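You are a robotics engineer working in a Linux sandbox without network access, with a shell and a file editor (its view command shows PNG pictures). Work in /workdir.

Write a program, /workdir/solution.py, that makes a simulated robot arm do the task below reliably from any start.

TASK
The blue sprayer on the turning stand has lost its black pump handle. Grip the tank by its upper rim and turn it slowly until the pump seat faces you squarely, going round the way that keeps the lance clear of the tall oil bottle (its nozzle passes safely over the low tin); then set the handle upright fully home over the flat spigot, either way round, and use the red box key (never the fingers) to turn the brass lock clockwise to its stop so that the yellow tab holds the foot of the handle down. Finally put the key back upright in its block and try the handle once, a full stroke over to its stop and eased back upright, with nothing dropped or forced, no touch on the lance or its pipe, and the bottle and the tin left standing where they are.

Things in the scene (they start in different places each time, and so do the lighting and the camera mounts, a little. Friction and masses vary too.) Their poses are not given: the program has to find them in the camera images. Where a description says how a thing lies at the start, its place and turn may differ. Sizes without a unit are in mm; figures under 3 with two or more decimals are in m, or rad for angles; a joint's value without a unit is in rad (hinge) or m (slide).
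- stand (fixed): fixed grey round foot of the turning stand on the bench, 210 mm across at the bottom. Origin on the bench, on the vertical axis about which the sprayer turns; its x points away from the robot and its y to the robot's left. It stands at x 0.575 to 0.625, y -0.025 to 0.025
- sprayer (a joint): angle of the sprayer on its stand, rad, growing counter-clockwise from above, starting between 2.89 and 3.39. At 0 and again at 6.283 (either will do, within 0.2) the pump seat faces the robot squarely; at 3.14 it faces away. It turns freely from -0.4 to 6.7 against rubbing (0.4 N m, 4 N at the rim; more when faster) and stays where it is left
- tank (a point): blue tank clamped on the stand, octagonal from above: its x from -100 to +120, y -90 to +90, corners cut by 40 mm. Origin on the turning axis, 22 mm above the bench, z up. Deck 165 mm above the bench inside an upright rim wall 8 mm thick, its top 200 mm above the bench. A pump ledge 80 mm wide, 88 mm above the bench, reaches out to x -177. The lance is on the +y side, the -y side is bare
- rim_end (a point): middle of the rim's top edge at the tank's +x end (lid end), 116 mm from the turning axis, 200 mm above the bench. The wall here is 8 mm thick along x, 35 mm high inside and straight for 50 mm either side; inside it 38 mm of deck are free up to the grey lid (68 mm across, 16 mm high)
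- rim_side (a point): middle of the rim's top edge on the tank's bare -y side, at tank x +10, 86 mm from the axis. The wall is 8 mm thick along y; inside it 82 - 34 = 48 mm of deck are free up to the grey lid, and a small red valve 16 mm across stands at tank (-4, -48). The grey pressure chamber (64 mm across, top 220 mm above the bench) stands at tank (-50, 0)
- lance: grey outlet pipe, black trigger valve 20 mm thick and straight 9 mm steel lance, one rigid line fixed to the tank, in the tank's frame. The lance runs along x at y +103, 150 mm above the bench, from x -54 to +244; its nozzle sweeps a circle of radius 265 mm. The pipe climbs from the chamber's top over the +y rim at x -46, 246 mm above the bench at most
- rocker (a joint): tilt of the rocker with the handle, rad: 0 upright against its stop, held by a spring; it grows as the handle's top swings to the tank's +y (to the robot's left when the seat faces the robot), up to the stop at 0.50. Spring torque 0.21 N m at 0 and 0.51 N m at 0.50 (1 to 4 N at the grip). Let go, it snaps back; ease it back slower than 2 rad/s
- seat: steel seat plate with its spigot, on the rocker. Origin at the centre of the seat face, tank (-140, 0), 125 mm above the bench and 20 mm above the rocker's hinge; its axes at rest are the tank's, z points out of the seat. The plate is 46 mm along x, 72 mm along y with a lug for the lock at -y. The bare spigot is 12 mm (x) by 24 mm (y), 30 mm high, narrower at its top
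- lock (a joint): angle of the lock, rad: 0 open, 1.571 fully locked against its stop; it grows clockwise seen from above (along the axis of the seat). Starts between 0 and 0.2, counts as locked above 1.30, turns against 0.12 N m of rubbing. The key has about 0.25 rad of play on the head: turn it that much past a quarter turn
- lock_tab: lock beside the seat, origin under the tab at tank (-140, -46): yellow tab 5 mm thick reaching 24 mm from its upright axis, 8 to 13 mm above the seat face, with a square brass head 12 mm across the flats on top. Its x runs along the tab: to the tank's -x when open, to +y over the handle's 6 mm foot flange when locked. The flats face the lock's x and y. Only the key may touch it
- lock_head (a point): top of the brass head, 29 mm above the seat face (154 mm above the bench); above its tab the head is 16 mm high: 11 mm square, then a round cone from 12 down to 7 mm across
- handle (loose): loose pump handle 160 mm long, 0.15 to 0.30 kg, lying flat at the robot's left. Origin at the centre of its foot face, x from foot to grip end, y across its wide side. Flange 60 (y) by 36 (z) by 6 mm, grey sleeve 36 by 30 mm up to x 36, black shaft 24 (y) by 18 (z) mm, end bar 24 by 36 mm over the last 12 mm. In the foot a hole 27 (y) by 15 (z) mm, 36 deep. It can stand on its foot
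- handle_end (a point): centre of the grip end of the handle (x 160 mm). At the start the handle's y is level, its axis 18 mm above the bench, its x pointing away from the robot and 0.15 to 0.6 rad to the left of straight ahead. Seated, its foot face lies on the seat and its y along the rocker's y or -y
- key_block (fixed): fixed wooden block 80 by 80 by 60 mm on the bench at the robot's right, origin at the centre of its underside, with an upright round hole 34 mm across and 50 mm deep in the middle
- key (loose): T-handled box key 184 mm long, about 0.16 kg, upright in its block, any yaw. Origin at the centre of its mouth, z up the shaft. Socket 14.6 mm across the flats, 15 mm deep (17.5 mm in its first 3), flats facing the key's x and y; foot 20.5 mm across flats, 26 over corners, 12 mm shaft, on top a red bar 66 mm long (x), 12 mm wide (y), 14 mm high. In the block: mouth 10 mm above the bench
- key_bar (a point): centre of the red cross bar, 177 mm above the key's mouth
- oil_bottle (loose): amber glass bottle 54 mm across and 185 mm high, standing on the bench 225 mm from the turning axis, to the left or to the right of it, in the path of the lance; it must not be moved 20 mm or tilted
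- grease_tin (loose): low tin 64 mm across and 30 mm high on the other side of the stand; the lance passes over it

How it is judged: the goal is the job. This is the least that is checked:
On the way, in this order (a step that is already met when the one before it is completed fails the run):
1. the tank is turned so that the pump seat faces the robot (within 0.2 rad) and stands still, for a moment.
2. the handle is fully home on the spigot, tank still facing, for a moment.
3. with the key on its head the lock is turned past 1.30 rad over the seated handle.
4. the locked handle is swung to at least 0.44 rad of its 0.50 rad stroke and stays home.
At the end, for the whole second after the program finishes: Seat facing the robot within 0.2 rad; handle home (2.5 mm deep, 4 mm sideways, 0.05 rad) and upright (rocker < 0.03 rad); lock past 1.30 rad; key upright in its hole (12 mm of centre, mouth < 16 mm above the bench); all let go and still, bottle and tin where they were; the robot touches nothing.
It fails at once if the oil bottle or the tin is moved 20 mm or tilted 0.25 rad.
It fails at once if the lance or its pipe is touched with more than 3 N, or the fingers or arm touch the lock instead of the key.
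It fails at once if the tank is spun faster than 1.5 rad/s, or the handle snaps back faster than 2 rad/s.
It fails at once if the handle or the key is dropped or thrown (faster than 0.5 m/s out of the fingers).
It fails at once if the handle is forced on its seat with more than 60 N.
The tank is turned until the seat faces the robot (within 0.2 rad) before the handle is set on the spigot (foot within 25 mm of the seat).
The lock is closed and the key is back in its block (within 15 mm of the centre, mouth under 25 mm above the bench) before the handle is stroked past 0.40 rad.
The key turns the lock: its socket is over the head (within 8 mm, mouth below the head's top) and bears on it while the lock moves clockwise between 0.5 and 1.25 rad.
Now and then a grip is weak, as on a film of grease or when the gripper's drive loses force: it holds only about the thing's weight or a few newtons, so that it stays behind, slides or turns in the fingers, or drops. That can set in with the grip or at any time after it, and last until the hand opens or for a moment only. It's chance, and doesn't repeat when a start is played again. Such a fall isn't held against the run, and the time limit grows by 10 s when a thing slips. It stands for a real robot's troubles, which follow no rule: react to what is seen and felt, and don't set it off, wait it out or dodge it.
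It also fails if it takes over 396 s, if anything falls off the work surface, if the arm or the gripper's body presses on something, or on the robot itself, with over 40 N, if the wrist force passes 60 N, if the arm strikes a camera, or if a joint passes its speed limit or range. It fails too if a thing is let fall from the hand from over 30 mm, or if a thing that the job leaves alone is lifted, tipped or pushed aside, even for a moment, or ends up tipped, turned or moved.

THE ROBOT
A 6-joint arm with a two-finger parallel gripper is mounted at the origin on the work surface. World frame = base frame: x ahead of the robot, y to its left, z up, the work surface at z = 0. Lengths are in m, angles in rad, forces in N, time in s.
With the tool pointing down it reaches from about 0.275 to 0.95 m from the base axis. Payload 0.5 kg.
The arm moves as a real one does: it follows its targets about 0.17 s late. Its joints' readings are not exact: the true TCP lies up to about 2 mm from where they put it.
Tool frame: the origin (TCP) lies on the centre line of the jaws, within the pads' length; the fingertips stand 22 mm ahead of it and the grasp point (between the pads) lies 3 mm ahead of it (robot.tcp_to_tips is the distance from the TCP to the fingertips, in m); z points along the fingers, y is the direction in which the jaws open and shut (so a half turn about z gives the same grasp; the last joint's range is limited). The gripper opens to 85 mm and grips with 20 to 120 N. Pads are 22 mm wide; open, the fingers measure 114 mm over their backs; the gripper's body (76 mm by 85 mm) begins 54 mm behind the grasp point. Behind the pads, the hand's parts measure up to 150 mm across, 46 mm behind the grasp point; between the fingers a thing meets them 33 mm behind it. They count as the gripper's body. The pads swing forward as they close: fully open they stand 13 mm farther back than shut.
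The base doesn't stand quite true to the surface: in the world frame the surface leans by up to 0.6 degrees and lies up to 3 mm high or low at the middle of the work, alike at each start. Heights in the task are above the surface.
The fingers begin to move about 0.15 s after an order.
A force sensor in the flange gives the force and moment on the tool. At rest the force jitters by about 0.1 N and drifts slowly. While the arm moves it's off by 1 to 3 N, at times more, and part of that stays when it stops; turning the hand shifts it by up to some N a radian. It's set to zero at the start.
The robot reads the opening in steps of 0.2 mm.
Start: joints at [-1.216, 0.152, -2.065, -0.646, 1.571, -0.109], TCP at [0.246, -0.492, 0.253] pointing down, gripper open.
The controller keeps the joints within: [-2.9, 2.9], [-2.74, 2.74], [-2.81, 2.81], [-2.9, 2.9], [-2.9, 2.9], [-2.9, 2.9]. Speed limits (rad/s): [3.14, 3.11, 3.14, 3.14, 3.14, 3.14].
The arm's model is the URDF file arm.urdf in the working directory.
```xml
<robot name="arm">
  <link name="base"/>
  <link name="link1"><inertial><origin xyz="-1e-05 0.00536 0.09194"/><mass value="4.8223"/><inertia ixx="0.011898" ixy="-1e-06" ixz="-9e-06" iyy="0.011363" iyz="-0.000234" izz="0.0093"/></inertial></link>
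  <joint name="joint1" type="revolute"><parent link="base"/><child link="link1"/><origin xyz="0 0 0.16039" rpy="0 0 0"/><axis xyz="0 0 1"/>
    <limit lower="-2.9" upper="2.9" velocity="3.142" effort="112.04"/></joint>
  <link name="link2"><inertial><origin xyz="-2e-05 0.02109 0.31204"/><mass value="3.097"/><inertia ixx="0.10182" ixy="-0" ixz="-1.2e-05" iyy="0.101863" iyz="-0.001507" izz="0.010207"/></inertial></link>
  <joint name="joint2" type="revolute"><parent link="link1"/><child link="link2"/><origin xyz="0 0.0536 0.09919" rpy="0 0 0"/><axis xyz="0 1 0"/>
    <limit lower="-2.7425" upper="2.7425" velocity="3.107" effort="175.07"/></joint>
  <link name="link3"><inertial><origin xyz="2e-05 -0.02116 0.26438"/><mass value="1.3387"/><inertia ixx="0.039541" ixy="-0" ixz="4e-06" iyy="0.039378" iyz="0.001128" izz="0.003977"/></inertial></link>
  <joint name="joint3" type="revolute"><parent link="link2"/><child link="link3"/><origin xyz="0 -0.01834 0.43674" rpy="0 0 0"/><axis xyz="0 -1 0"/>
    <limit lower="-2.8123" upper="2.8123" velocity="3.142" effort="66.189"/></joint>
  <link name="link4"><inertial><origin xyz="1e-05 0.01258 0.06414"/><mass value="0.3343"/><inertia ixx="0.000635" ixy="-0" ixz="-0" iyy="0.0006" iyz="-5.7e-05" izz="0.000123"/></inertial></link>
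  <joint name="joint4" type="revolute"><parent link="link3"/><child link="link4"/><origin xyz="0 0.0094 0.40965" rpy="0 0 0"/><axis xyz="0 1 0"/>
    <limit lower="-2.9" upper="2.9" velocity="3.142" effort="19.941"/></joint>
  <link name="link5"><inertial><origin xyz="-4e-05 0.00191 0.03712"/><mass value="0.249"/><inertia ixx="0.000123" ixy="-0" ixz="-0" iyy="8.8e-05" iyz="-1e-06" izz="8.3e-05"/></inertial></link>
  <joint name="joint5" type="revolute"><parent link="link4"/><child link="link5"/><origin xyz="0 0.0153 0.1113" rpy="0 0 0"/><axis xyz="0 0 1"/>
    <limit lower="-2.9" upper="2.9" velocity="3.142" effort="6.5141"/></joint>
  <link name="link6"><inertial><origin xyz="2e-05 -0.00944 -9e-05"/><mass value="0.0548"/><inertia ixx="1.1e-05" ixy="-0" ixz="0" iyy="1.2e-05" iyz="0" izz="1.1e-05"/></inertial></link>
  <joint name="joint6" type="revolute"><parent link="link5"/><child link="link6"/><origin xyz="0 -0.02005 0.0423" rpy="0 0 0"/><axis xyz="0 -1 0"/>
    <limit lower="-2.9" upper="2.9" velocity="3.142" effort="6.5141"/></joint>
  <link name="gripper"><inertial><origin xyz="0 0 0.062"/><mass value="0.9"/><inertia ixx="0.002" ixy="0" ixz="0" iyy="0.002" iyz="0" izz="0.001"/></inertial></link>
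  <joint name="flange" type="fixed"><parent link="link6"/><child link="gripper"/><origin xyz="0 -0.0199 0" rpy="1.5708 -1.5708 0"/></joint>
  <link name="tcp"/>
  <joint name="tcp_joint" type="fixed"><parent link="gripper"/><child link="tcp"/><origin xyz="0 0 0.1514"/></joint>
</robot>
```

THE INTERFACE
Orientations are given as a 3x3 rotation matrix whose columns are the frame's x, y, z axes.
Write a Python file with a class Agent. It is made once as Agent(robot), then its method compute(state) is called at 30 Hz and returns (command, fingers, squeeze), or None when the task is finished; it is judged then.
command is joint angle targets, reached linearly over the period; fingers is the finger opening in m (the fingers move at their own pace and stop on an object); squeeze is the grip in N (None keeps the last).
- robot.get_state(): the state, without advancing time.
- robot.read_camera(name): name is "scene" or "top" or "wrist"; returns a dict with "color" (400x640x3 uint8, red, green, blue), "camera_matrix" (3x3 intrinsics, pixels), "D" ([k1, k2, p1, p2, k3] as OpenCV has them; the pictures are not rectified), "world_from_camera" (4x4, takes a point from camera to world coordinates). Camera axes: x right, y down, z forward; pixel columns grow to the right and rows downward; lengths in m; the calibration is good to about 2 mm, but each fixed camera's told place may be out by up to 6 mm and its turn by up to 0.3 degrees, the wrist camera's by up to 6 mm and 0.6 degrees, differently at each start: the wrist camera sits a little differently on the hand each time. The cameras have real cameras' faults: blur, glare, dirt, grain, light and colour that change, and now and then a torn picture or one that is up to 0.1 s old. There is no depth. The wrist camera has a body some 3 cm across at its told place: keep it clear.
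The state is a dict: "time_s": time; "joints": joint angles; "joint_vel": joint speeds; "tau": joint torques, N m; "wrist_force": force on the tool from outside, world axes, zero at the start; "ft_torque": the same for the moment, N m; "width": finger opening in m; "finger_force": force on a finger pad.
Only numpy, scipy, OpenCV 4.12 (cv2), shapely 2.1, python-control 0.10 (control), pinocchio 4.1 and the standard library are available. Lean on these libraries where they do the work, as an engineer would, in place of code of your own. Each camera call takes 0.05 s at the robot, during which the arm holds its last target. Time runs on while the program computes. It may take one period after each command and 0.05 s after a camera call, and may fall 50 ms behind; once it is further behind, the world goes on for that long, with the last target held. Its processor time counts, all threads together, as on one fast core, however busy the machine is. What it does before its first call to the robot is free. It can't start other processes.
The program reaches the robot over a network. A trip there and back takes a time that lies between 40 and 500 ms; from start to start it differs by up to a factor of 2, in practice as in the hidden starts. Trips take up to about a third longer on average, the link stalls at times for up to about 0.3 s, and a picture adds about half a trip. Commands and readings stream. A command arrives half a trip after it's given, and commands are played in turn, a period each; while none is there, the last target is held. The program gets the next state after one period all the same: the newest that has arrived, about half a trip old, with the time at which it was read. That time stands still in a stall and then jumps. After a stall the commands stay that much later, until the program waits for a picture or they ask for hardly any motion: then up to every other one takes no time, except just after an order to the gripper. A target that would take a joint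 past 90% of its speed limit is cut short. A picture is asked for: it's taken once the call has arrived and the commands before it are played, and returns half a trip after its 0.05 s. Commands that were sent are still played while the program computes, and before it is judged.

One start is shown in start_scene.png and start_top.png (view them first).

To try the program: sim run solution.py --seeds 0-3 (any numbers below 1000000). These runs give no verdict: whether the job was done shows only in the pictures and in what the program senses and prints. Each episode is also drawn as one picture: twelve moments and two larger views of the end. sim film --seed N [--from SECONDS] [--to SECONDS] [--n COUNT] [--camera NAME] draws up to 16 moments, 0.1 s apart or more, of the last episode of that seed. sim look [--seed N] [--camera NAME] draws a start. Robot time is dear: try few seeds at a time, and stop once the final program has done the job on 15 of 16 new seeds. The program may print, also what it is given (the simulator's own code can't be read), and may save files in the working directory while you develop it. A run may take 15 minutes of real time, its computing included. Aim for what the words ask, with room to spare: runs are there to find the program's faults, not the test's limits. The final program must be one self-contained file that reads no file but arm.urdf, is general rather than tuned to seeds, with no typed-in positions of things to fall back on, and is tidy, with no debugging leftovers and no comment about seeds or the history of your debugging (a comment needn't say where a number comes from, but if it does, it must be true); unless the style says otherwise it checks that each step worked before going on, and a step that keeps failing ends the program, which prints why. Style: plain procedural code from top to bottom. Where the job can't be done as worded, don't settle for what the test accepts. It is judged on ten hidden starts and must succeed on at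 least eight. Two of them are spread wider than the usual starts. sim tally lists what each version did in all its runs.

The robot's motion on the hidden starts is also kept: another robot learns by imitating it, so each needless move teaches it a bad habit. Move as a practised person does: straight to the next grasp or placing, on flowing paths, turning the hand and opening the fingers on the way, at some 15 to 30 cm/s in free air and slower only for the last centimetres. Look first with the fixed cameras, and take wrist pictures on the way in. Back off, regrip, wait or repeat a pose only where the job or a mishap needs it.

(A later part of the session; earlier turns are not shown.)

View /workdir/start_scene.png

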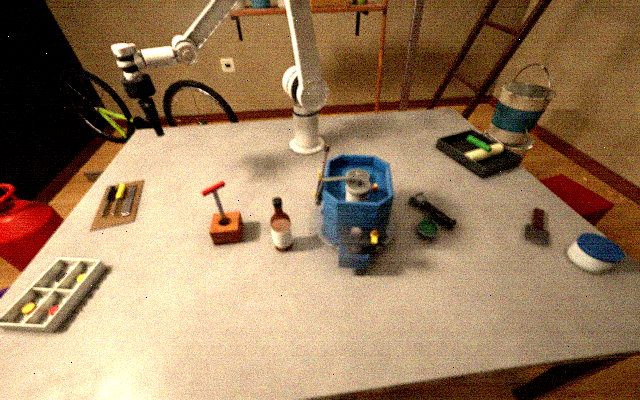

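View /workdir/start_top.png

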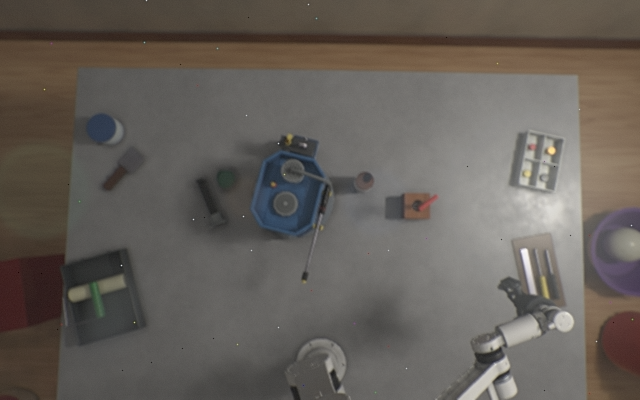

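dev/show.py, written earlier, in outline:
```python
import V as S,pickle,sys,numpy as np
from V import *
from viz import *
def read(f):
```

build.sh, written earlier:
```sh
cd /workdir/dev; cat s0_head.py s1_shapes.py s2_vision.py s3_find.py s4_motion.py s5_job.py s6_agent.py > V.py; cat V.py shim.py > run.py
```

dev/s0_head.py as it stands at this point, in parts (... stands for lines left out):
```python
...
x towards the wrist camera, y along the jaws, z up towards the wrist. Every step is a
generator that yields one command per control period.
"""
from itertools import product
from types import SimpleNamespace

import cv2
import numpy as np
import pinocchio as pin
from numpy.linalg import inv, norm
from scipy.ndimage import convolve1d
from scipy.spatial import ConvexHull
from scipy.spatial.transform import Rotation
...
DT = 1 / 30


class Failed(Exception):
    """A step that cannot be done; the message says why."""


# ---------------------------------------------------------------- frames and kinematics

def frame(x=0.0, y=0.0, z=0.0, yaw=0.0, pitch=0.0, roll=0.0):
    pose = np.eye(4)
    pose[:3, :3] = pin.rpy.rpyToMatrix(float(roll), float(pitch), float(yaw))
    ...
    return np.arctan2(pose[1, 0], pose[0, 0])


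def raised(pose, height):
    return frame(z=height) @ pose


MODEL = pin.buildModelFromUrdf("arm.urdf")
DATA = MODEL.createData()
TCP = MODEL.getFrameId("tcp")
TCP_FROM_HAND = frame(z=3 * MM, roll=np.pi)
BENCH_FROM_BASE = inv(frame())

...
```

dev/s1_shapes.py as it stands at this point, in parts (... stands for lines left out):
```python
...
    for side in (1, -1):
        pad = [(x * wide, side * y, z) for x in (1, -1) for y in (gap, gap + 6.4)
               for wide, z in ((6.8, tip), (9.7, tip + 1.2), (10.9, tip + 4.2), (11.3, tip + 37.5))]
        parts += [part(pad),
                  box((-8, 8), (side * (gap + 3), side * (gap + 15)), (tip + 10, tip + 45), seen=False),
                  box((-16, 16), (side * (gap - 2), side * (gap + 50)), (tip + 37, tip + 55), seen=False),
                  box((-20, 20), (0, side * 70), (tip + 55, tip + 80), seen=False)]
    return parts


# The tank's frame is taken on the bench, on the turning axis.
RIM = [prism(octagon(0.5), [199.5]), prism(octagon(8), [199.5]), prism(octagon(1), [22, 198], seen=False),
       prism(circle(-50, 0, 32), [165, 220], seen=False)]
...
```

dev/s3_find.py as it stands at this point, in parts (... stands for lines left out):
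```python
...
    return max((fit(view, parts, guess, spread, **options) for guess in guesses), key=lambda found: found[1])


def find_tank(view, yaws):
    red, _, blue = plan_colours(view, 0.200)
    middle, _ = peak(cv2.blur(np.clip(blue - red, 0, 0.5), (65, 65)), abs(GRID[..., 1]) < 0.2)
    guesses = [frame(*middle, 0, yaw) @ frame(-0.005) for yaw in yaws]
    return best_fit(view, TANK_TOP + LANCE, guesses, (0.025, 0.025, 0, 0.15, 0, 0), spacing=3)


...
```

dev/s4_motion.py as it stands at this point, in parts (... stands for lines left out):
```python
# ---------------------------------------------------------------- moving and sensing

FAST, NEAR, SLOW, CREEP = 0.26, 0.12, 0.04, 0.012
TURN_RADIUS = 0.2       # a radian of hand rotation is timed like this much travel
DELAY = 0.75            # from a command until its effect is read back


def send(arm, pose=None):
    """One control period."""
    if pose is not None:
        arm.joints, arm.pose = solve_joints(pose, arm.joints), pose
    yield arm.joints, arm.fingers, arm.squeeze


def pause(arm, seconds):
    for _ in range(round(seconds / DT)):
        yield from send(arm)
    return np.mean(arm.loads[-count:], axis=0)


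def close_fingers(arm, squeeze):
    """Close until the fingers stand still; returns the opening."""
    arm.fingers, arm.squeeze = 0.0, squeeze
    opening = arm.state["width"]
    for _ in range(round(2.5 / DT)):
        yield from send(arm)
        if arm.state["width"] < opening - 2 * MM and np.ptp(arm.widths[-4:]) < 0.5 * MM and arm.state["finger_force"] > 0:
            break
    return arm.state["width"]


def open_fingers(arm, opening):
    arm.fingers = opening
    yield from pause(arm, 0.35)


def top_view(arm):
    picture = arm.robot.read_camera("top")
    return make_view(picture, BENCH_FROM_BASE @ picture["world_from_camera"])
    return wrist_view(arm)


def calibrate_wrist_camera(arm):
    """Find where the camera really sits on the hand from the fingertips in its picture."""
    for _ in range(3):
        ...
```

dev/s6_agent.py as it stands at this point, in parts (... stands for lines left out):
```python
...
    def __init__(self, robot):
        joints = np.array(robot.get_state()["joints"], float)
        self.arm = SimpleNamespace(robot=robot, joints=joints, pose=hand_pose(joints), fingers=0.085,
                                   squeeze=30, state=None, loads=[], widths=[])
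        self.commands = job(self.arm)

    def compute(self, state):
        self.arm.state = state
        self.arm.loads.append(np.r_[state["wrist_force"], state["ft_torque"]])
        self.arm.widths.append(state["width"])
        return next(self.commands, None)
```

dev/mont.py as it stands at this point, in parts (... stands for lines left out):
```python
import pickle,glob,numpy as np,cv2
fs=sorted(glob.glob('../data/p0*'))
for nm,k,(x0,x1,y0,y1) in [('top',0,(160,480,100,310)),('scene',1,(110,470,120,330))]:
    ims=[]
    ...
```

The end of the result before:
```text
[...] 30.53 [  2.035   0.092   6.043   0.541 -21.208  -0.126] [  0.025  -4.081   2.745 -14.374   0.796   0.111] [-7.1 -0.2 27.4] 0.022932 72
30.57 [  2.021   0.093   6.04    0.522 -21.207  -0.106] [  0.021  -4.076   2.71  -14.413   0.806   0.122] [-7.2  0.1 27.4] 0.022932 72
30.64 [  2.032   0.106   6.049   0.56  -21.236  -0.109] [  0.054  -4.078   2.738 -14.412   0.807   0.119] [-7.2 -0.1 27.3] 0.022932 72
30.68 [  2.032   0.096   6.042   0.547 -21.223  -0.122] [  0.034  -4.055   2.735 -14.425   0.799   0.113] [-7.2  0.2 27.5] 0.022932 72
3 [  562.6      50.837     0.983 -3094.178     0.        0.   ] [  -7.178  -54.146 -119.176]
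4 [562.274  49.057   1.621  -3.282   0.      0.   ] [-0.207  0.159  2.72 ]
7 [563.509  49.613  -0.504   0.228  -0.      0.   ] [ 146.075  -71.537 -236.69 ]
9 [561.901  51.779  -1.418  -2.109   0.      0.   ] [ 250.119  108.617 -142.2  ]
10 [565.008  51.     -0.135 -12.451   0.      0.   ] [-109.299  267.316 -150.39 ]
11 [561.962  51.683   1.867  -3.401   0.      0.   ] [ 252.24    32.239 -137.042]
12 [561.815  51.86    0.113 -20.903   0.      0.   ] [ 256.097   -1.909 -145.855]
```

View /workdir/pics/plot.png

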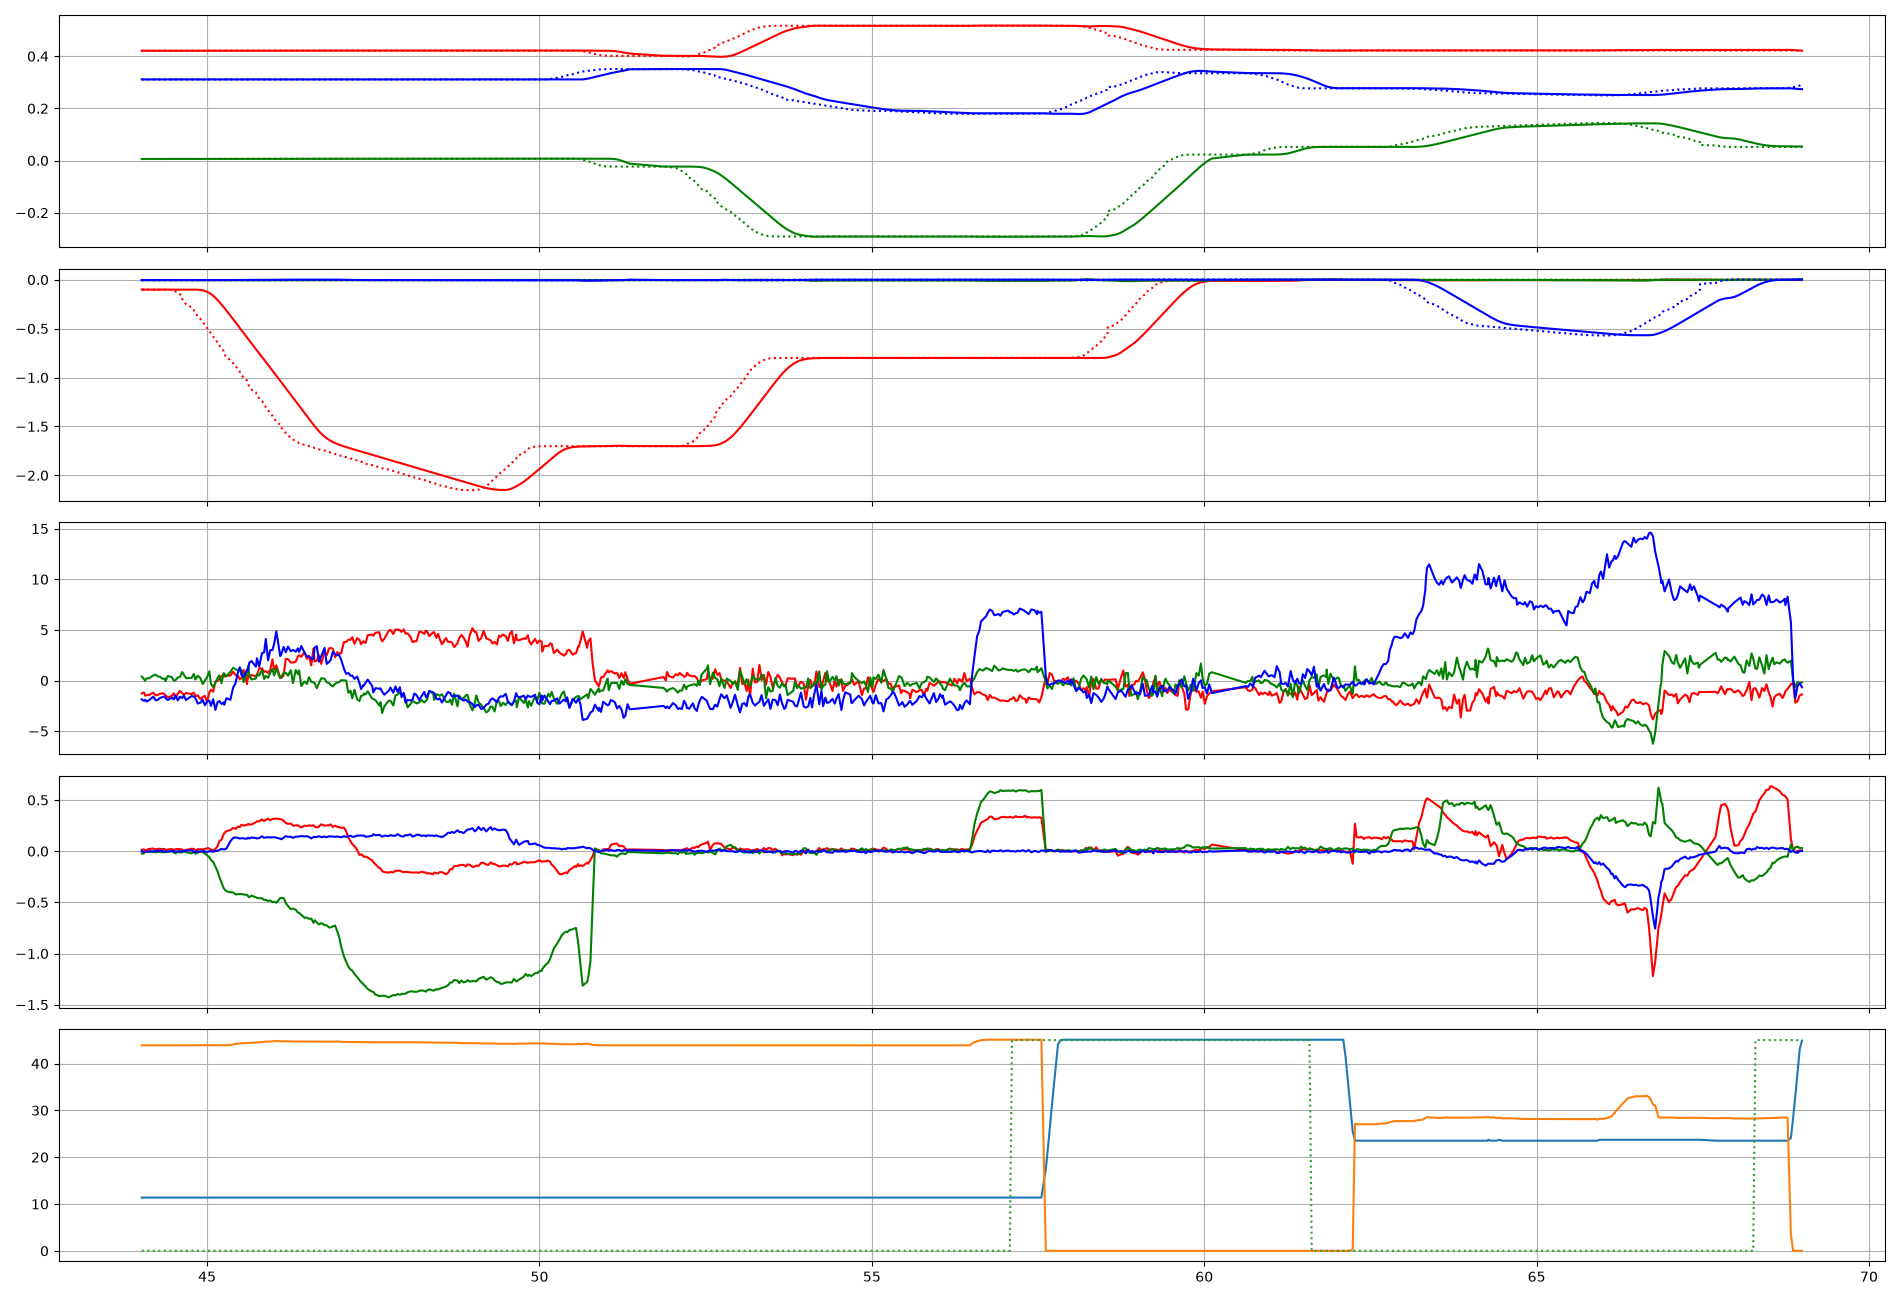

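```bash
cd /workdir/dev; python - <<'E'
s=open('s0_head.py').read()
s=s.replace('''import pinocchio as pin
''','''import pinocchio as pin
import shapely
''').replace('''class Failed(Exception):
    """A step that cannot be done; the message says why."""
''','''class Failed(Exception):
    """A step that cannot be done; the message says why."""


class Slipped(Exception):
    """The thing is no longer in the fingers."""
''').replace('''def raised(pose, height):
    return frame(z=height) @ pose
''','''def bearing(pose):
    """Direction of the pose's place as seen from the robot's base."""
    return np.arctan2(pose[1, 3], pose[0, 3])


def raised(pose, height):
    return frame(z=height) @ pose


def between(first, second, share):
    return frame(*((1 - share) * coords(first) + share * coords(second)))
''')
open('s0_head.py','w').write(s)
s=open('s1_shapes.py').read()
a=s.index("        parts += [part(pad),"); b=s.index("    return parts\n")
s=s[:a]+'''        link = [(x * wide, side * y, z) for x in (1, -1) for wide, y, z in
                ((14, gap, tip + 37), (14, gap + 13, tip + 37), (8, gap + 35, tip + 41), (8, 66, 80), (20, gap / 2, 60))]
        back = box((-8, 8), (side * (gap + 3), side * (gap + 15)), (tip + 10, tip + 45), seen=False)
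        parts += [part(pad), part(link, seen=False), back]
'''+s[b:]
s=s[:s.index("# The tank's frame is taken")]+'''def cloud(xs, ys, zs):
    """Points that fill a box."""
    return np.array(list(product(*(np.linspace(lo, hi, (hi - lo) // 20 + 2) for lo, hi in (xs, ys, zs))))) * MM


# The tank's frame is taken on the bench, on the turning axis.
RIM = [prism(octagon(0.5), [199.5]), prism(octagon(8), [199.5]),
       prism(octagon(1), [22, 198], seen=False), prism(circle(-50, 0, 32), [165, 220], seen=False)]
LID = [prism(circle(40, 0, 33.5), [181])]
TANK_FROM_ABOVE = RIM[:2] + LID + [prism(circle(-50, 0, 32), [220]), box((20, 244), (98.5, 107.5), [150])]
SEAT = frame(-0.140, 0, 0.125)
HINGE = frame(-0.140, 0, 0.105)
LOCK = frame(-0.140, -0.046, 0.154)     # top of the head
LOCK_PARTS = [box((-24, 0), (-5, 5), (-21, -16)), prism(circle(0, 0, 9), [-21, -16]),
              box((-6, 6), (-6, 6), (-16, -5))]
BLOCK = [box((-40, 40), (-40, 40), (0, 59.5)), box((-40, 40), (-40, 40), [60]), prism(circle(0, 0, 17), [60])]
BLOCK_FLOOR = frame(z=0.010)

# Handle and key are rods: x runs from the foot to the top. UPRIGHT stands a rod on its foot.
UPRIGHT = frame(pitch=-np.pi / 2)
HANDLE = [box((0, 6), (-30, 30), (-18, 18)), box((6, 36), (-18, 18), (-15, 15)),
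          box((36, 148), (-12, 12), (-9, 9)), box((148, 160), (-12, 12), (-18, 18), bevel=1.5)]
KEY = [box((170, 184), (-6, 6), (-33, 33), bevel=1.5), *moved([prism(circle(0, 0, 6), [20, 170])], inv(UPRIGHT)),
       box((0, 20), (-10.25, 10.25), (-10.25, 10.25), bevel=2)]

# What the half-open hand takes up: fingers, links, knuckles, body and camera.
HAND_CLOUD = np.vstack([cloud((-9, 9), (-29, 29), (-16, -8)), cloud((-11, 11), (-37, 37), (-8, 20)),
                        cloud((-15, 15), (-57, 57), (20, 50)), cloud((-15, 15), (-68, 68), (50, 100)),
                        cloud((-38, 38), (-43, 43), (54, 150)), cloud((57, 89), (-34, -2), (107, 139))])


'''
open('s1_shapes.py','w').write(s)
s=open('s3_find.py').read()
s=s.replace("TANK_TOP + LANCE","TANK_FROM_ABOVE")
a=s.index("def find_tank"); 
s=s[:a]+'''def find_tank(view):
    red, _, blue = plan_colours(view, 0.200)
    middle, _ = peak(cv2.blur(np.clip(blue - red, 0, 0.5), (65, 65)), abs(GRID[..., 1]) < 0.2)
    guesses = [frame(*middle, 0, np.pi + turn) @ frame(-0.005) for turn in (-0.25, 0, 0.25)]
    return best_fit(view, TANK_FROM_ABOVE, guesses, (0.025, 0.025, 0, 0.17, 0, 0), spacing=3)


def find_bottle_and_tin(view, tank):
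    """The amber and the green thing on the lance's circle, and how clearly they differ."""
    offset = GRID - tank[:2, 3]
    ring = (abs(distance_map(tank) - 0.225) < CELL) & (abs(offset[..., 1]) > 0.12)
    red, green, _ = plan_colours(view, 0.105)
    amber = patch_mean(red - green, 0.04, 0.04)
    red, green, _ = plan_colours(view, 0.025)
    greenness = patch_mean(green - red, 0.045, 0.045)
    sides = [(peak(amber, ring & (side * offset[..., 1] > 0)), peak(greenness, ring & (side * offset[..., 1] < 0)))
             for side in (1, -1)]
    scores = [bottle[1] + tin[1] for bottle, tin in sides]
    bottle, tin = sides[np.argmax(scores)]
    return frame(*bottle[0]), frame(*tin[0]), abs(scores[0] - scores[1])


def find_dark_bar(view, where, yaws):
    """Middle and direction of the handle's shaft: a bar darker than the bench on both sides."""
    light = plan_colours(view, 0.022).mean(axis=0)
    bars = []
    for yaw in yaws:
        left, middle, right = (patch_mean(light, 0.115, 0.015, yaw, aside) for aside in (0.024, 0, -0.024))
        bars.append((*peak(np.minimum(left, right) - middle, where), yaw))
    centre, score, yaw = max(bars, key=lambda bar: bar[1])
    return frame(*centre, 0, yaw), score


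def find_red_bar(view, height, where):
    """Middle and direction of the key's bar at a height, and how red it is."""
    red, green, blue = plan_colours(view, height)
    redness = red - green - 0.7 * abs(green - blue)
    bars = [(*peak(patch_mean(redness, 0.06, 0.011, yaw), where), yaw) for yaw in np.arange(12) * np.pi / 12]
    centre, score, yaw = max(bars, key=lambda bar: bar[1])
    return frame(*centre, height, yaw), score


def find_block(view, tank):
    red, green, blue = plan_colours(view, 0.060)
    brown = patch_mean(np.clip(2 * red - green - blue, 0, 0.8), 0.08, 0.08)
    centre, _ = peak(brown, (GRID[..., 1] < 0) & (distance_map(tank) > 0.26) & (norm(GRID, axis=2) > 0.3))
    guesses = [frame(*centre, 0, yaw) for yaw in (0, -0.5, 0.5)]
    return best_fit(view, BLOCK, guesses, (0.015, 0.015, 0, 0.25, 0, 0), spacing=2)


'''
open('s3_find.py','w').write(s)
s=open('s4_motion.py').read()
s=s.replace("FAST, NEAR, SLOW, CREEP = 0.26, 0.12, 0.04, 0.012","FAST, NEAR, SLOW, CREEP = 0.26, 0.12, 0.04, 0.009")
s=s.replace('''DELAY = 0.75            # from a command until its effect is read back
''','')
s=s.replace('''    yield arm.joints, arm.fingers, arm.squeeze
''','''    yield arm.joints, arm.fingers, arm.squeeze
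    if arm.held_width and arm.state["width"] < arm.held_width / 2:
        raise Slipped
''')
s=s.replace('''        arm.joints, arm.pose = solve_joints(pose, arm.joints), pose
''','''        joints = solve_joints(pose, arm.joints)
        if np.any(abs(joints) > JOINT_LIMITS):
            raise Failed("a move would take a joint to the end of its range")
        arm.joints, arm.pose = joints, pose
''')
a=s.index("def close_fingers"); b=s.index("def top_view")
s=s[:a]+'''def close_fingers(arm, squeeze):
    """Close until the fingers press on something or meet; returns the opening."""
    arm.fingers, arm.squeeze = 0.0, squeeze
    yield from pause(arm, 0.4)
    yield from follow(arm, [None] * round(2 / DT),
                      until=lambda: arm.state["finger_force"] > 1 or arm.state["width"] < 2 * MM)
    yield from pause(arm, 0.1)
    return arm.state["width"]


def open_fingers(arm, opening):
    arm.fingers, arm.held_width = opening, None
    yield from pause(arm, 0.4)


'''+s[b:]
s=s.replace('''def calibrate_wrist_camera''','''def measure(arm, find, what):
    """Take wrist pictures until find(view) returns something."""
    for _ in range(3):
        found = find((yield from look(arm)))
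        if found is not None:
            return found
    raise Failed(f"the wrist camera does not show {what}")


def good(found, least=0.5):
    """The pose of a fit, if enough of its outline lies on edges."""
    return found[0] if found[1] >= least else None


def calibrate_wrist_camera''')
open('s4_motion.py','w').write(s)
s=open('s0_head.py').read()
s=s.replace("TCP_FROM_HAND =","JOINT_LIMITS = np.array([2.89, 2.73, 2.805, 2.89, 2.89, 2.89])\nTCP_FROM_HAND =",1)
open('s0_head.py','w').write(s)
s=open('s6_agent.py').read()
s=s.replace("state=None, loads=[], widths=[]","held_width=None, state=None, loads=[]").replace('''        self.arm.widths.append(state["width"])\n''','')
open('s6_agent.py','w').write(s)
E
cat > s5_job.py <<'E'
# ---------------------------------------------------------------- the scene

def standing(rod):
    return rod.pose[2, 0] > 0.7


def level_frame(pose):
    """A lying rod's frame without its roll."""
    return frame(*coords(pose)[:5])


def key_under(bar):
    return bar @ frame(z=-0.177) @ UPRIGHT


def lying_handle(view, bar):
    """Fit the handle, either way round and on either side, to a dark bar seen from above."""
    rests = (frame(-0.098, 0, 0.018), frame(-0.098, 0, 0.030, pitch=0.117, roll=np.pi / 2))
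    return max((fit(view, HANDLE, bar @ frame(yaw=turn) @ rest, (0.02, 0.008, 0, 0.12, 0, 0), bar, spacing=2)
                for turn in (0, np.pi) for rest in rests), key=lambda found: found[1])


def survey(arm):
    """Find everything in the top camera's picture."""
    for _ in range(4):
        view = top_view(arm)
        tank, tank_quality = find_tank(view)
        bottle, tin, contrast = find_bottle_and_tin(view, tank)
        block, block_quality = find_block(view, tank)
        key_bar, redness = find_red_bar(view, 0.187, distance_map(block) < 0.02)
        left = (GRID[..., 1] > 0.1) & (GRID[..., 1] < 0.55) & (distance_map(tank) > 0.2)
        shaft, darkness = find_dark_bar(view, left, np.arange(-0.2, 1.1, 0.13))
        handle, handle_quality = fit(view, HANDLE, shaft @ frame(-0.098, 0, 0.018),
                                     (0.02, 0.008, 0, 0.12, 0, 0), shaft, spacing=2)
        if min(tank_quality, block_quality, handle_quality) > 0.45 and min(contrast, redness, darkness) > 0.08:
            return SimpleNamespace(
                tank=tank, bottle=bottle, tin=tin, block=block, lock=0.1, top_error=np.eye(4),
                handle=SimpleNamespace(name="handle", parts=HANDLE, pose=handle, top=0.148, squeeze=50, grasp=None),
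                key=SimpleNamespace(name="key", parts=KEY, pose=key_under(key_bar), top=0.172, squeeze=30, grasp=None))
    raise Failed("the top camera does not show the tank, bottle, tin, handle and key")


def correct_survey(scene, tank):
    """Shift what the top camera found by its error at the tank, now seen from close by."""
    scene.top_error = frame(*(tank[:2, 3] - scene.tank[:2, 3]))
    scene.bottle, scene.tin, scene.block = (scene.top_error @ pose for pose in (scene.bottle, scene.tin, scene.block))
    for rod in (scene.handle, scene.key):
        rod.pose = scene.top_error @ rod.pose


def obstacles(scene):
    """Footprints and heights of the things that the arm must keep clear of."""
    def shape(pose, corners, margin):
        return shapely.MultiPoint(apply(pose, [(x * MM, y * MM, 0) for x, y in corners])[:, :2]).convex_hull.buffer(margin)

    return [(shape(scene.bottle, [(0, 0)], 0.027), 0.185), (shape(scene.tin, [(0, 0)], 0.032), 0.030),
            (shape(scene.tank, octagon(0), 0), 0.220), (shape(scene.tank, [(0, 0)], 0.105), 0.022),
            (shape(scene.tank, [(-177, 40), (-177, -70), (-100, 40), (-100, -70)], 0), 0.155),
            (shape(scene.tank, [(-54, 103), (244, 103)], 0.015), 0.170),
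            (shape(scene.tank, [(-50, 0), (-46, 103)], 0.015), 0.250),
            (shape(scene.block, product((-40, 40), repeat=2), 0), 0.060)]


def clearance(things, points):
    """The least gap between the points and the obstacles."""
    spots = shapely.points(points[:, :2])
    return min(np.maximum(shapely.distance(footprint, spots), points[:, 2] - height).min() for footprint, height in things)


def can_reach(things, pose, margin=0.009):
    """Whether the hand can be at pose with the joints in range and nothing in its way."""
    joints = np.array([bearing(pose), 0.3, -1.9, -0.6, np.pi / 2, 0])
    start = frame(0.6 * np.cos(joints[0]), 0.6 * np.sin(joints[0]), 0.25, joints[0])
    try:
        for share in (0, 0.3, 0.6, 0.8, 0.9, 1):
            joints = solve_joints(between(start, pose, share), joints)
    except Failed:
        return False
    if np.any(abs(joints) > JOINT_LIMITS - 0.02):
        return False
    wrist = np.array([DATA.oMi[joint].translation for joint in (4, 5, 6)])
    return (wrist[:, 2].min() > 0.08 and clearance(things, wrist) > 0.045 + margin
            and clearance(things, apply(pose, HAND_CLOUD)) > margin)


# ---------------------------------------------------------------- turning the tank

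def swing_rim(arm, tank, grip, sweep, zero):
    """Take the gripped rim round the axis, giving way to radial and vertical force."""
    give = np.zeros(3)
    for angle, in profile([[0], [sweep]], [abs(sweep) / 0.6], 1.2):
        turned = tank @ frame(yaw=angle)
        force = turned[:3, :3].T @ (load(arm) - zero)[:3]
        if norm(force) > 45 or arm.state["width"] > 0.012:
            break
        give += 0.025 * MM * DT * force.clip(-25, 25) * [1, 0, 1]
        yield from send(arm, turned @ frame(*give) @ grip)
    return turned


def turn_tank(arm, scene):
    """Turn the seat to the robot by the rim's lid end, taking the lance over the tin."""
    way = 1 if scene.bottle[1, 3] > scene.tank[1, 3] else -1
    grip = frame(0.116, 0, 0.196, way * np.pi / 2)
    arm.fingers = 0.030
    hover = frame(-0.010, 0, 0.058) @ grip
    legs = [(raised(between(arm.pose, scene.tank @ hover, 0.5), 0.03), FAST)]
    for attempt in range(4):
        yield from glide(arm, *legs, (scene.tank @ hover, FAST))
        tank = yield from measure(
            arm, lambda view: good(fit(view, RIM + LID, scene.tank, (0.018, 0.018, 0.005, 0.04, 0, 0),
                                       scene.tank @ frame(0.1))), "the tank's rim")
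        if attempt == 0:
            correct_survey(scene, tank)
        scene.tank = tank
        yield from glide(arm, (tank @ raised(grip, 0.035), NEAR), (tank @ grip, 0.7 * NEAR), blend=0.4)
        zero = load(arm, 10)
        width = yield from close_fingers(arm, 20)
        if 0.005 < width < 0.011:
            sweep = wrap(-heading(tank) - 2 * way) + 2 * way
            turned = yield from swing_rim(arm, tank, grip, sweep, zero)
            guesses = [turned @ frame(yaw=-way * lag) for lag in (0, 0.12, 0.24)]
            scene.tank = yield from measure(
                arm, lambda view: good(best_fit(view, RIM + LID, guesses, (0.003, 0.003, 0.002, 0.07, 0, 0))),
                "the tank's rim")
        yield from open_fingers(arm, 0.030)
        P('turned', coords(scene.tank)*1e3, width)
        if abs(heading(scene.tank)) < 0.06:
            return
        legs = [(raised(arm.pose, 0.045), NEAR)]
    raise Failed("the tank does not turn with the hand")


# ---------------------------------------------------------------- picking and placing rods

TILTED_GRASPS = [(0.110, 0.87), (0.125, 0.87), (0.125, 0.96), (0.138, 0.96), (0.105, 0.78), (0.085, 0.70), (0.065, 0.72)]
RELEASE_OPENING = 0.042


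def top_grasp(rod):
    """The hand on a standing rod's top, the way round that needs less turning of the wrist."""
    hands = [rod.pose @ frame(rod.top, roll=turn) @ inv(UPRIGHT) for turn in (0, np.pi)]
    return min(hands, key=lambda hand: abs(heading(hand) + 0.2))


def lying_grasp(rod, along, tilt, turn=0.0):
    """The hand on a lying rod's shaft, leaning towards its top end, fingertips just off the bench."""
    x, y, z = apply(rod.pose, (along, 0, 0))
    height = 0.026 if z > 0.012 else 0.022
    return frame(x, y, height + rod.pose[2, 3] - rod.rest_height, heading(rod.pose) + turn, tilt)


def viewpoint(rod):
    if standing(rod):
        return top_grasp(rod) @ frame(0.005, 0, 0.075)
    return frame(*apply(rod.pose, (0.09, 0, 0))[:2], 0.22, np.clip(heading(rod.pose), -1.8, 1.8))


def seat_goal(scene):
    return scene.tank @ SEAT @ UPRIGHT


def travel(arm, goal, height, lift=0.05):
    """Rise clear, cross at a safe height and come down to goal."""
    start = raised(arm.pose, lift)
    legs = [(start, 1.3 * NEAR)] if lift else []
    for share in (0.15, 0.7):
        via = between(start, goal, share)
        via[2, 3] = max(via[2, 3], height)
        legs.append((via, FAST))
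    yield from glide(arm, *legs, (goal, FAST))


def see_rod(view, rod):
    """Refine the pose of a rod at rest."""
    if standing(rod):
        about = rod.pose @ frame(rod.top) @ inv(UPRIGHT)
        return good(fit(view, rod.parts, rod.pose, (0.014, 0.014, 0.004, 0.3, 0.01, 0.01), about), 0.6)
    about = frame(*apply(rod.pose, (0.08, 0, 0)), heading(rod.pose))
    return good(fit(view, rod.parts, rod.pose, (0.018, 0.014, 0.003, 0.15, 0, 0), about), 0.55)


def see_grasp(view, rod):
    """Measure how the rod sits in the fingers; it can slide and turn between the pads."""
    expected = view.hand @ inv(rod.grasp)
    found = fit(view, rod.parts, expected, (0.006, 0.001, 0.006, 0.01, 0.02, 0.01), view.hand)
    P('grasp', rod.name, coords(inv(expected) @ found[0])*1e3, found[1])
    if found[1] < 0.7:
        guesses = [view.hand @ frame(pitch=turn) @ inv(rod.grasp) @ frame(slide)
                   for turn in np.arange(-0.9, 1.0, 0.3) for slide in (-0.03, -0.01, 0.01, 0.03)]
        wide = best_fit(view, rod.parts, guesses, (0.012, 0, 0.012, 0, 0.17, 0), about=view.hand, spacing=10)
        P('wide', coords(inv(expected) @ wide[0])*1e3, wide[1])
        if wide[1] > found[1] + 0.15:
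            found = wide
    if found[1] < 0.45:
        return None
    rod.pose, rod.grasp = found[0], inv(found[0]) @ view.hand
    view.cover.append((rod.parts, rod.pose))
    return view


def pick(arm, rod, hand):
    yield from glide(arm, (raised(hand, 0.05), FAST), (hand, 0.8 * NEAR), blend=0.5)
    width = yield from close_fingers(arm, rod.squeeze)
    P('pick', rod.name, width)
    if width < 0.008:
        raise Slipped
    arm.held_width, rod.grasp = width, inv(rod.pose) @ hand


def lower(arm, rod, goal, entry, speed):
    """Lower the rod to goal, feeling its way in from entry above it. Returns the height left."""
    zero = load(arm, 6)
    left = (arm.pose @ inv(rod.grasp))[2, 3] - goal[2, 3]
    stages = [(entry + 0.012, NEAR), (entry + 0.003, SLOW), (entry - 0.006, CREEP), (0.003, speed)]
    legs = [(raised(goal, height) @ rod.grasp, pace) for height, pace in stages if 0 < height < left]
    stopped = yield from glide(arm, *legs, (raised(goal, -0.0015) @ rod.grasp, CREEP), blend=0.3,
                               until=lambda: (load(arm, 2) - zero)[2] > 13)
    if stopped:
        yield from send(arm, raised(arm.pose, max(sensed_pose(arm)[2, 3] - arm.pose[2, 3] - 0.001, 0)))
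    yield from measure(arm, lambda view: see_grasp(view, rod), f"the {rod.name} in the fingers")
    P('lower', rod.name, stopped, (rod.pose[:3, 3] - goal[:3, 3])*1e3, load(arm, 1) - zero)
    return rod.pose[2, 3] - goal[2, 3]


def insert(arm, rod, goal, entry, speed):
    """Lower the rod home; if it catches at the entry, lift it and try a little to one side."""
    for x, y in ((0, 0), (3, 0), (-3, 0), (0, 3), (0, -3), (6, 0), (-6, 0)):
        aim = frame(x * MM, y * MM) @ goal
        left = yield from lower(arm, rod, aim, entry, speed)
        if 0.0025 < left < entry - 0.009:
            left = yield from lower(arm, rod, aim, entry, speed)
        if left <= 0.0025:
            return
        yield from glide(arm, (raised(arm.pose, entry + 0.014 - left), SLOW), blend=0.3)
    raise Failed(f"the {rod.name} does not go home")


def can_pick(things, rod, hand):
    above = raised(hand, 0.05)
    return all(can_reach(things, pose) for pose in (hand, between(above, viewpoint(rod), 0.3)))


def can_place(things, goal, grasp):
    return all(can_reach(things, raised(goal, height) @ grasp) for height in (0, 0.045))


def free_spots(things, near):
    """Places on the bench with room round them, facing away from the robot, nearest first."""
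    spots = [frame(radius * np.cos(angle), radius * np.sin(angle), 0, angle)
             for radius in np.arange(0.42, 0.60, 0.03) for angle in np.arange(-0.9, 0.91, 0.07)]
    spots.sort(key=lambda spot: norm(spot[:2, 3] - near[:2, 3]))
    return (spot for spot in spots if clearance(things, apply(spot, [(0, 0, 0), (0.08, 0, 0), (0.16, 0, 0)])) > 0.07)


def plan_pick(scene, rod, final_goal):
    """Choose (hand, stopover). The stopover is None if this grasp can take the rod to
    final_goal(grasp); otherwise the rod is first stood up, or else laid down, on a free spot."""
    things = obstacles(scene)
    if standing(rod):
        return top_grasp(rod), None
    hands = [lying_grasp(rod, along, tilt) for along, tilt in TILTED_GRASPS]
    placeable = [hand for hand in hands if final_goal(inv(rod.pose) @ hand) is not None]
    for hand in placeable:
        if can_pick(things, rod, hand):
            return hand, None
    roll = inv(level_frame(rod.pose)) @ rod.pose
    if not placeable:
        for hand in (hand for hand in hands if can_pick(things, rod, hand)):
            for spot in islice(free_spots(things, rod.pose), 12):
                if can_place(things, spot @ UPRIGHT @ roll, inv(rod.pose) @ hand):
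                    return hand, spot @ UPRIGHT @ roll
    for along, turn in product((0.080, 0.110, 0.060, 0.135), (0, np.pi)):
        hand = lying_grasp(rod, along, 0, turn)
        if can_pick(things, rod, hand):
            for spot, swing in product(islice(free_spots(things, rod.pose), 12), (0, 0.9, -0.9)):
                laid = SimpleNamespace(**vars(rod))
                laid.pose = spot @ frame(yaw=swing) @ frame(0, 0, rod.pose[2, 3], 0, *coords(rod.pose)[4:])
                if (can_place(things, laid.pose, inv(rod.pose) @ hand)
                        and can_pick(things, laid, lying_grasp(laid, *TILTED_GRASPS[2]))):
                    return hand, laid.pose
    raise Failed(f"the {rod.name} lies where the hand cannot take it")


def stop_over(arm, rod, goal):
    """Put the rod down on the bench to take it again in a better grasp."""
    upright = goal[2, 0] > 0.7
    above = raised(goal, 0.02) @ rod.grasp
    if upright:
        yield from travel(arm, above, 0.17)
    else:
        yield from glide(arm, (raised(arm.pose, 0.04), NEAR), (raised(above, 0.02), NEAR), (above, NEAR))
    yield from measure(arm, lambda view: see_grasp(view, rod), f"the {rod.name} in the fingers")
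    yield from lower(arm, rod, goal, 0, CREEP)
    yield from open_fingers(arm, RELEASE_OPENING)


def search_bench(arm, scene, rod):
    raise Failed(f"the {rod.name} is lost")


def locate(arm, scene, rod, height):
    """Go to the rod and see exactly where it is; returns the picture."""
    arm.fingers = RELEASE_OPENING
    for _ in range(3):
        yield from travel(arm, viewpoint(rod), height)
        for _ in range(2):
            view = yield from look(arm)
            pose = see_rod(view, rod)
            if pose is not None:
                rod.pose = pose
                P('located', rod.name, coords(pose@inv(UPRIGHT) if standing(rod) else pose)*1e3)
                view.cover.append((rod.parts, pose))
                return view
        yield from search_bench(arm, scene, rod)
        height = 0.33
    raise Failed(f"the {rod.name} cannot be found")


# ---------------------------------------------------------------- the handle

def sprayer_parts(scene):
    return RIM + moved(LOCK_PARTS, LOCK @ frame(yaw=-scene.lock))


def see_tank(view, scene, spread=(0.005, 0.005, 0.003, 0.04, 0, 0)):
    tank = good(fit(view, sprayer_parts(scene), scene.tank, spread), 0.45)
    if tank is not None:
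        P('tank', coords(tank)*1e3)
        scene.tank = tank
        if abs(heading(tank)) > 0.18:
            raise Failed("the tank has turned away")
    return tank


def seat_handle(arm, scene):
    """Carry the handle in from the left, in front of the tank, and lower it over the spigot."""
    handle = scene.handle
    hover = frame(0, 0.07, 0.05) @ seat_goal(scene) @ handle.grasp
    start = raised(arm.pose, 0.05)
    via = between(start, hover, 0.55)
    via[:3, 3] = min(start[0, 3], hover[0, 3] + 0.02), 0.75 * start[1, 3] + 0.25 * hover[1, 3], 0.21 + 0.5 * start[2, 3] - 0.04
    yield from glide(arm, (start, NEAR), (via, FAST), (hover, FAST))
    yield from measure(arm, lambda view: see_grasp(view, handle) and see_tank(view, scene), "the handle and the seat")
    yield from insert(arm, handle, seat_goal(scene), 0.030, 0.014)
    yield from open_fingers(arm, RELEASE_OPENING)


def fit_handle(arm, scene):
    handle = scene.handle
    handle.rest_height = 0.018

    def onto_seat(grasp):
        jaws_along_y = abs(grasp[1, 1]) > 0.9
        return seat_goal(scene) if jaws_along_y and can_place(obstacles(scene), seat_goal(scene), grasp) else None

    height = 0.29
    for _ in range(7):
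        try:
            yield from locate(arm, scene, handle, height)
            height = 0.0
            hand, stopover = plan_pick(scene, handle, onto_seat)
            P('plan', coords(inv(handle.pose) @ hand), stopover if stopover is None else stopover[:3, 3])
            yield from pick(arm, handle, hand)
            if stopover is None:
                yield from seat_handle(arm, scene)
                return
            yield from stop_over(arm, handle, stopover)
        except Slipped:
            P('SLIPPED', arm.state['time_s'])
            yield from open_fingers(arm, RELEASE_OPENING)
    raise Failed("the handle keeps slipping")


# ---------------------------------------------------------------- the lock

def see_lock(view, scene, angles):
    """Measure the key in the fingers, the tank and the lock; returns the top of the lock's head."""
    if see_grasp(view, scene.key) is None:
        return None
    view.cover.append((HANDLE, seat_goal(scene)))
    if see_tank(view, scene) is None:
        return None
    guesses = [scene.tank @ LOCK @ frame(yaw=-angle) for angle in angles]
    head = good(best_fit(view, LOCK_PARTS, guesses, (0.002, 0.002, 0, 0.2, 0, 0), spacing=2))
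    if head is not None:
        scene.lock = -heading(inv(scene.tank) @ head)
        P('lock', scene.lock, coords(inv(scene.tank @ LOCK) @ head)[:2]*1e3)
    return head


def turn_lock(arm, scene):
    """With the key in the hand: set it on the head, turn the lock to its stop and lift it off."""
    key = scene.key
    beside = frame(-0.005, -0.035, 0.015) @ scene.tank @ LOCK @ UPRIGHT @ key.grasp
    start = raised(arm.pose, 0.08)
    yield from glide(arm, (start, 1.3 * NEAR), (frame(-0.015, -0.07) @ beside, FAST), (beside, FAST))
    head = yield from measure(arm, lambda view: see_lock(view, scene, [scene.lock]), "the key and the lock")
    for _ in range(3):
        home = raised(head, -0.0145)
        yield from insert(arm, key, home @ UPRIGHT, 0.0145, CREEP)
        zero, hand, sweep = load(arm, 1), inv(home) @ arm.pose, 2.0 - scene.lock
        angles = profile([[0], [max(sweep - 0.3, 0)], [sweep]], [sweep - 0.3, 0.3 / 0.4], 0.4)
        yield from follow(arm, (home @ frame(yaw=-angle) @ hand for angle, in angles),
                          until=lambda: (load(arm) - zero)[5] > 0.5)
        slack = home @ frame(yaw=heading(inv(home) @ arm.pose @ inv(hand)) + 0.3) @ hand
        away = frame(-0.015, -0.06, 0.01) @ beside @ frame(yaw=-0.3)
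        yield from glide(arm, (slack, 1.5 * NEAR), (raised(slack, 0.025), 1.5 * SLOW), (away, FAST), blend=0.4)
        scene.lock = np.pi / 2
        head = yield from measure(arm, lambda view: see_lock(view, scene, np.arange(1.57, 0, -0.3)), "the key and the lock")
        if scene.lock > 1.42:
            return
    raise Failed("the lock does not turn to its stop")


def stow_key(arm, scene):
    key = scene.key
    goal = frame(*scene.block[:3, 3], heading(arm.pose)) @ BLOCK_FLOOR @ UPRIGHT
    yield from glide(arm, (raised(goal, 0.10) @ key.grasp, FAST), (raised(goal, 0.07) @ key.grasp, NEAR))
    yield from measure(arm, lambda view: see_grasp(view, key), "the key in the fingers")
    yield from insert(arm, key, goal, 0.050, SLOW)
    yield from open_fingers(arm, RELEASE_OPENING)


def lock_handle(arm, scene):
    key = scene.key
    height = 0.335
    for _ in range(7):
        try:
            view = yield from locate(arm, scene, key, height)
            height = 0
            block = good(fit(view, BLOCK, scene.block, (0.014, 0.014, 0.004, 0.08, 0, 0)))
            scene.block = scene.block if block is None else block
            P('block', coords(scene.block)*1e3)
            yield from pick(arm, key, top_grasp(key))
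            if scene.lock <= 1.42:
                yield from turn_lock(arm, scene)
            yield from stow_key(arm, scene)
            return
        except Slipped:
            P('SLIPPED', arm.state['time_s'])
            yield from open_fingers(arm, RELEASE_OPENING)
    raise Failed("the key keeps slipping")


# ---------------------------------------------------------------- the trial stroke

def see_seated_handle(view, scene):
    """Check that the handle stands home and upright on its seat; returns its pose."""
    view.cover.append((HANDLE, seat_goal(scene)))
    if see_tank(view, scene) is None:
        return None
    view.cover.pop()
    seat = scene.tank @ SEAT
    pose = good(fit(view, HANDLE, seat @ UPRIGHT, (0.003, 0.003, 0.006, 0.1, 0.02, 0.03), seat))
    if pose is None:
        return None
    error = coords(inv(seat) @ pose @ inv(UPRIGHT))
    P('seated', error*1e3)
    return pose if error[2] < 0.005 and norm(error[4:]) < 0.06 else None


def try_stroke(arm, scene):
    """Swing the handle over until its stop is felt, and ease it back upright."""
    handle = scene.handle
    handle.pose = seat_goal(scene)
    yield from travel(arm, frame(0, -0.025, 0.06) @ top_grasp(handle), 0.335, lift=0.04)
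    for _ in range(3):
        handle.pose = yield from measure(arm, lambda view: see_seated_handle(view, scene), "the handle home on its seat")
        hand = frame(*top_grasp(handle)[:3, 3], heading(scene.tank))
        hinge = scene.tank @ HINGE
        yield from glide(arm, (raised(hand, 0.04), NEAR), (hand, 0.8 * NEAR), blend=0.4)
        yield from close_fingers(arm, 20)

        def swing(angles):
            return (hinge @ frame(roll=-angle) @ inv(hinge) @ hand for angle, in angles)

        moments = []

        def stop_felt():
            if -coords(sensed_pose(arm))[5] > 0.44:
                moments.append(load(arm)[3])
            return len(moments) > 0 and max(moments) - moments[-1] > 0.35

        angles = profile([[0], [0.48], [0.58]], [0.48 / 0.4, 0.10 / 0.06], 0.4)
        felt = yield from follow(arm, swing([*angles] + [angles[-1]] * round(0.8 / DT)), until=stop_felt)
        reached = -coords(arm.pose)[5]
        P('stroke', felt, reached, coords(sensed_pose(arm))[5], arm.state['width'])
        yield from follow(arm, swing(profile([[reached], [0]], [reached / 0.4], 0.6)))
        yield from open_fingers(arm, RELEASE_OPENING)
        yield from glide(arm, (raised(hand, 0.06), NEAR))
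        if felt:
            yield from measure(arm, lambda view: see_seated_handle(view, scene), "the handle upright after its stroke")
            return
    raise Failed("the handle does not reach its stop")


def P(*a):
    print(*[np.array2string(np.asarray(x), precision=3 if np.abs(x).max() < 4 else 1, suppress_small=True) if isinstance(x,(float,np.ndarray)) else x for x in a])


def job(arm):
    try:
        calibrate_wrist_camera(arm)
        scene = survey(arm)
        yield from turn_tank(arm, scene)
        yield from fit_handle(arm, scene)
        yield from lock_handle(arm, scene)
        yield from try_stroke(arm, scene)
        print("Done: handle fitted, locked and tried.")
    except Failed as failure:
        print(f"Stopped: {failure}.")


E
sed -i 's/^from itertools import product/from itertools import islice, product/' s0_head.py
sh build.sh; cat > t7.py <<'E'
from show import *
import glob,time
np.set_printoptions(precision=3,suppress=True,linewidth=190)
for f in sorted(glob.glob('../data/p0*')):
    d=pickle.load(open(f,'rb'))
    arm=SimpleNamespace(robot=SimpleNamespace(read_camera=lambda n:d['pics'][3]))
    t=time.time(); sc=survey(arm); t1=time.time()
    sc.tank=frame(*sc.tank[:3,3]); sc.handle.rest_height=.018
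    def onto(g): return seat_goal(sc) if can_place(obstacles(sc),seat_goal(sc),g) else None
    h,st=plan_pick(sc,sc.handle,onto)
    print(sc.tank[:2,3],(inv(sc.handle.pose)@sc.bottle)[:2,3],coords(inv(sc.handle.pose)@h)[[0,2,4]],st if st is None else coords(inv(sc.handle.pose)@st),round(t1-t,2),round(time.time()-t1,2))
E
python t7.py
```

```text
[ 0.542 -0.037] [ 0.053 -0.519] [0.125 0.008 0.96 ] None 1.76 0.06
[ 0.565 -0.015] [ 0.15  -0.293] [0.11  0.008 0.87 ] None 1.56 0.1
[0.562 0.044] [ 0.146 -0.106] [0.11  0.008 0.87 ] None 1.51 0.08
[ 0.61  -0.069] [ 0.09  -0.326] [0.11  0.008 0.87 ] None 1.46 0.11
[0.529 0.062] [ 0.143 -0.105] [0.125 0.008 0.96 ] None 1.48 0.05
[0.59  0.019] [-0.083 -0.599] [0.11  0.008 0.87 ] None 1.55 0.14
[0.579 0.082] [ 0.132 -0.546] [0.11  0.008 0.87 ] None 1.55 0.09
[0.57 0.04] [ 0.052 -0.573] [0.11  0.008 0.87 ] None 1.55 0.12
[0.559 0.011] [ 0.16  -0.185] [0.11  0.008 0.87 ] None 1.58 0.11
[0.549 0.014] [-0.088 -0.579] [0.11  0.008 0.87 ] None 1.45 0.08
[0.594 0.019] [ 0.163 -0.095] [0.08  0.008 0.   ] [-0.002 -0.015  0.     0.412 -0.     0.   ] 1.58 0.17
[0.564 0.044] [ 0.294 -0.197] [0.11  0.008 0.87 ] None 1.44 0.15
```

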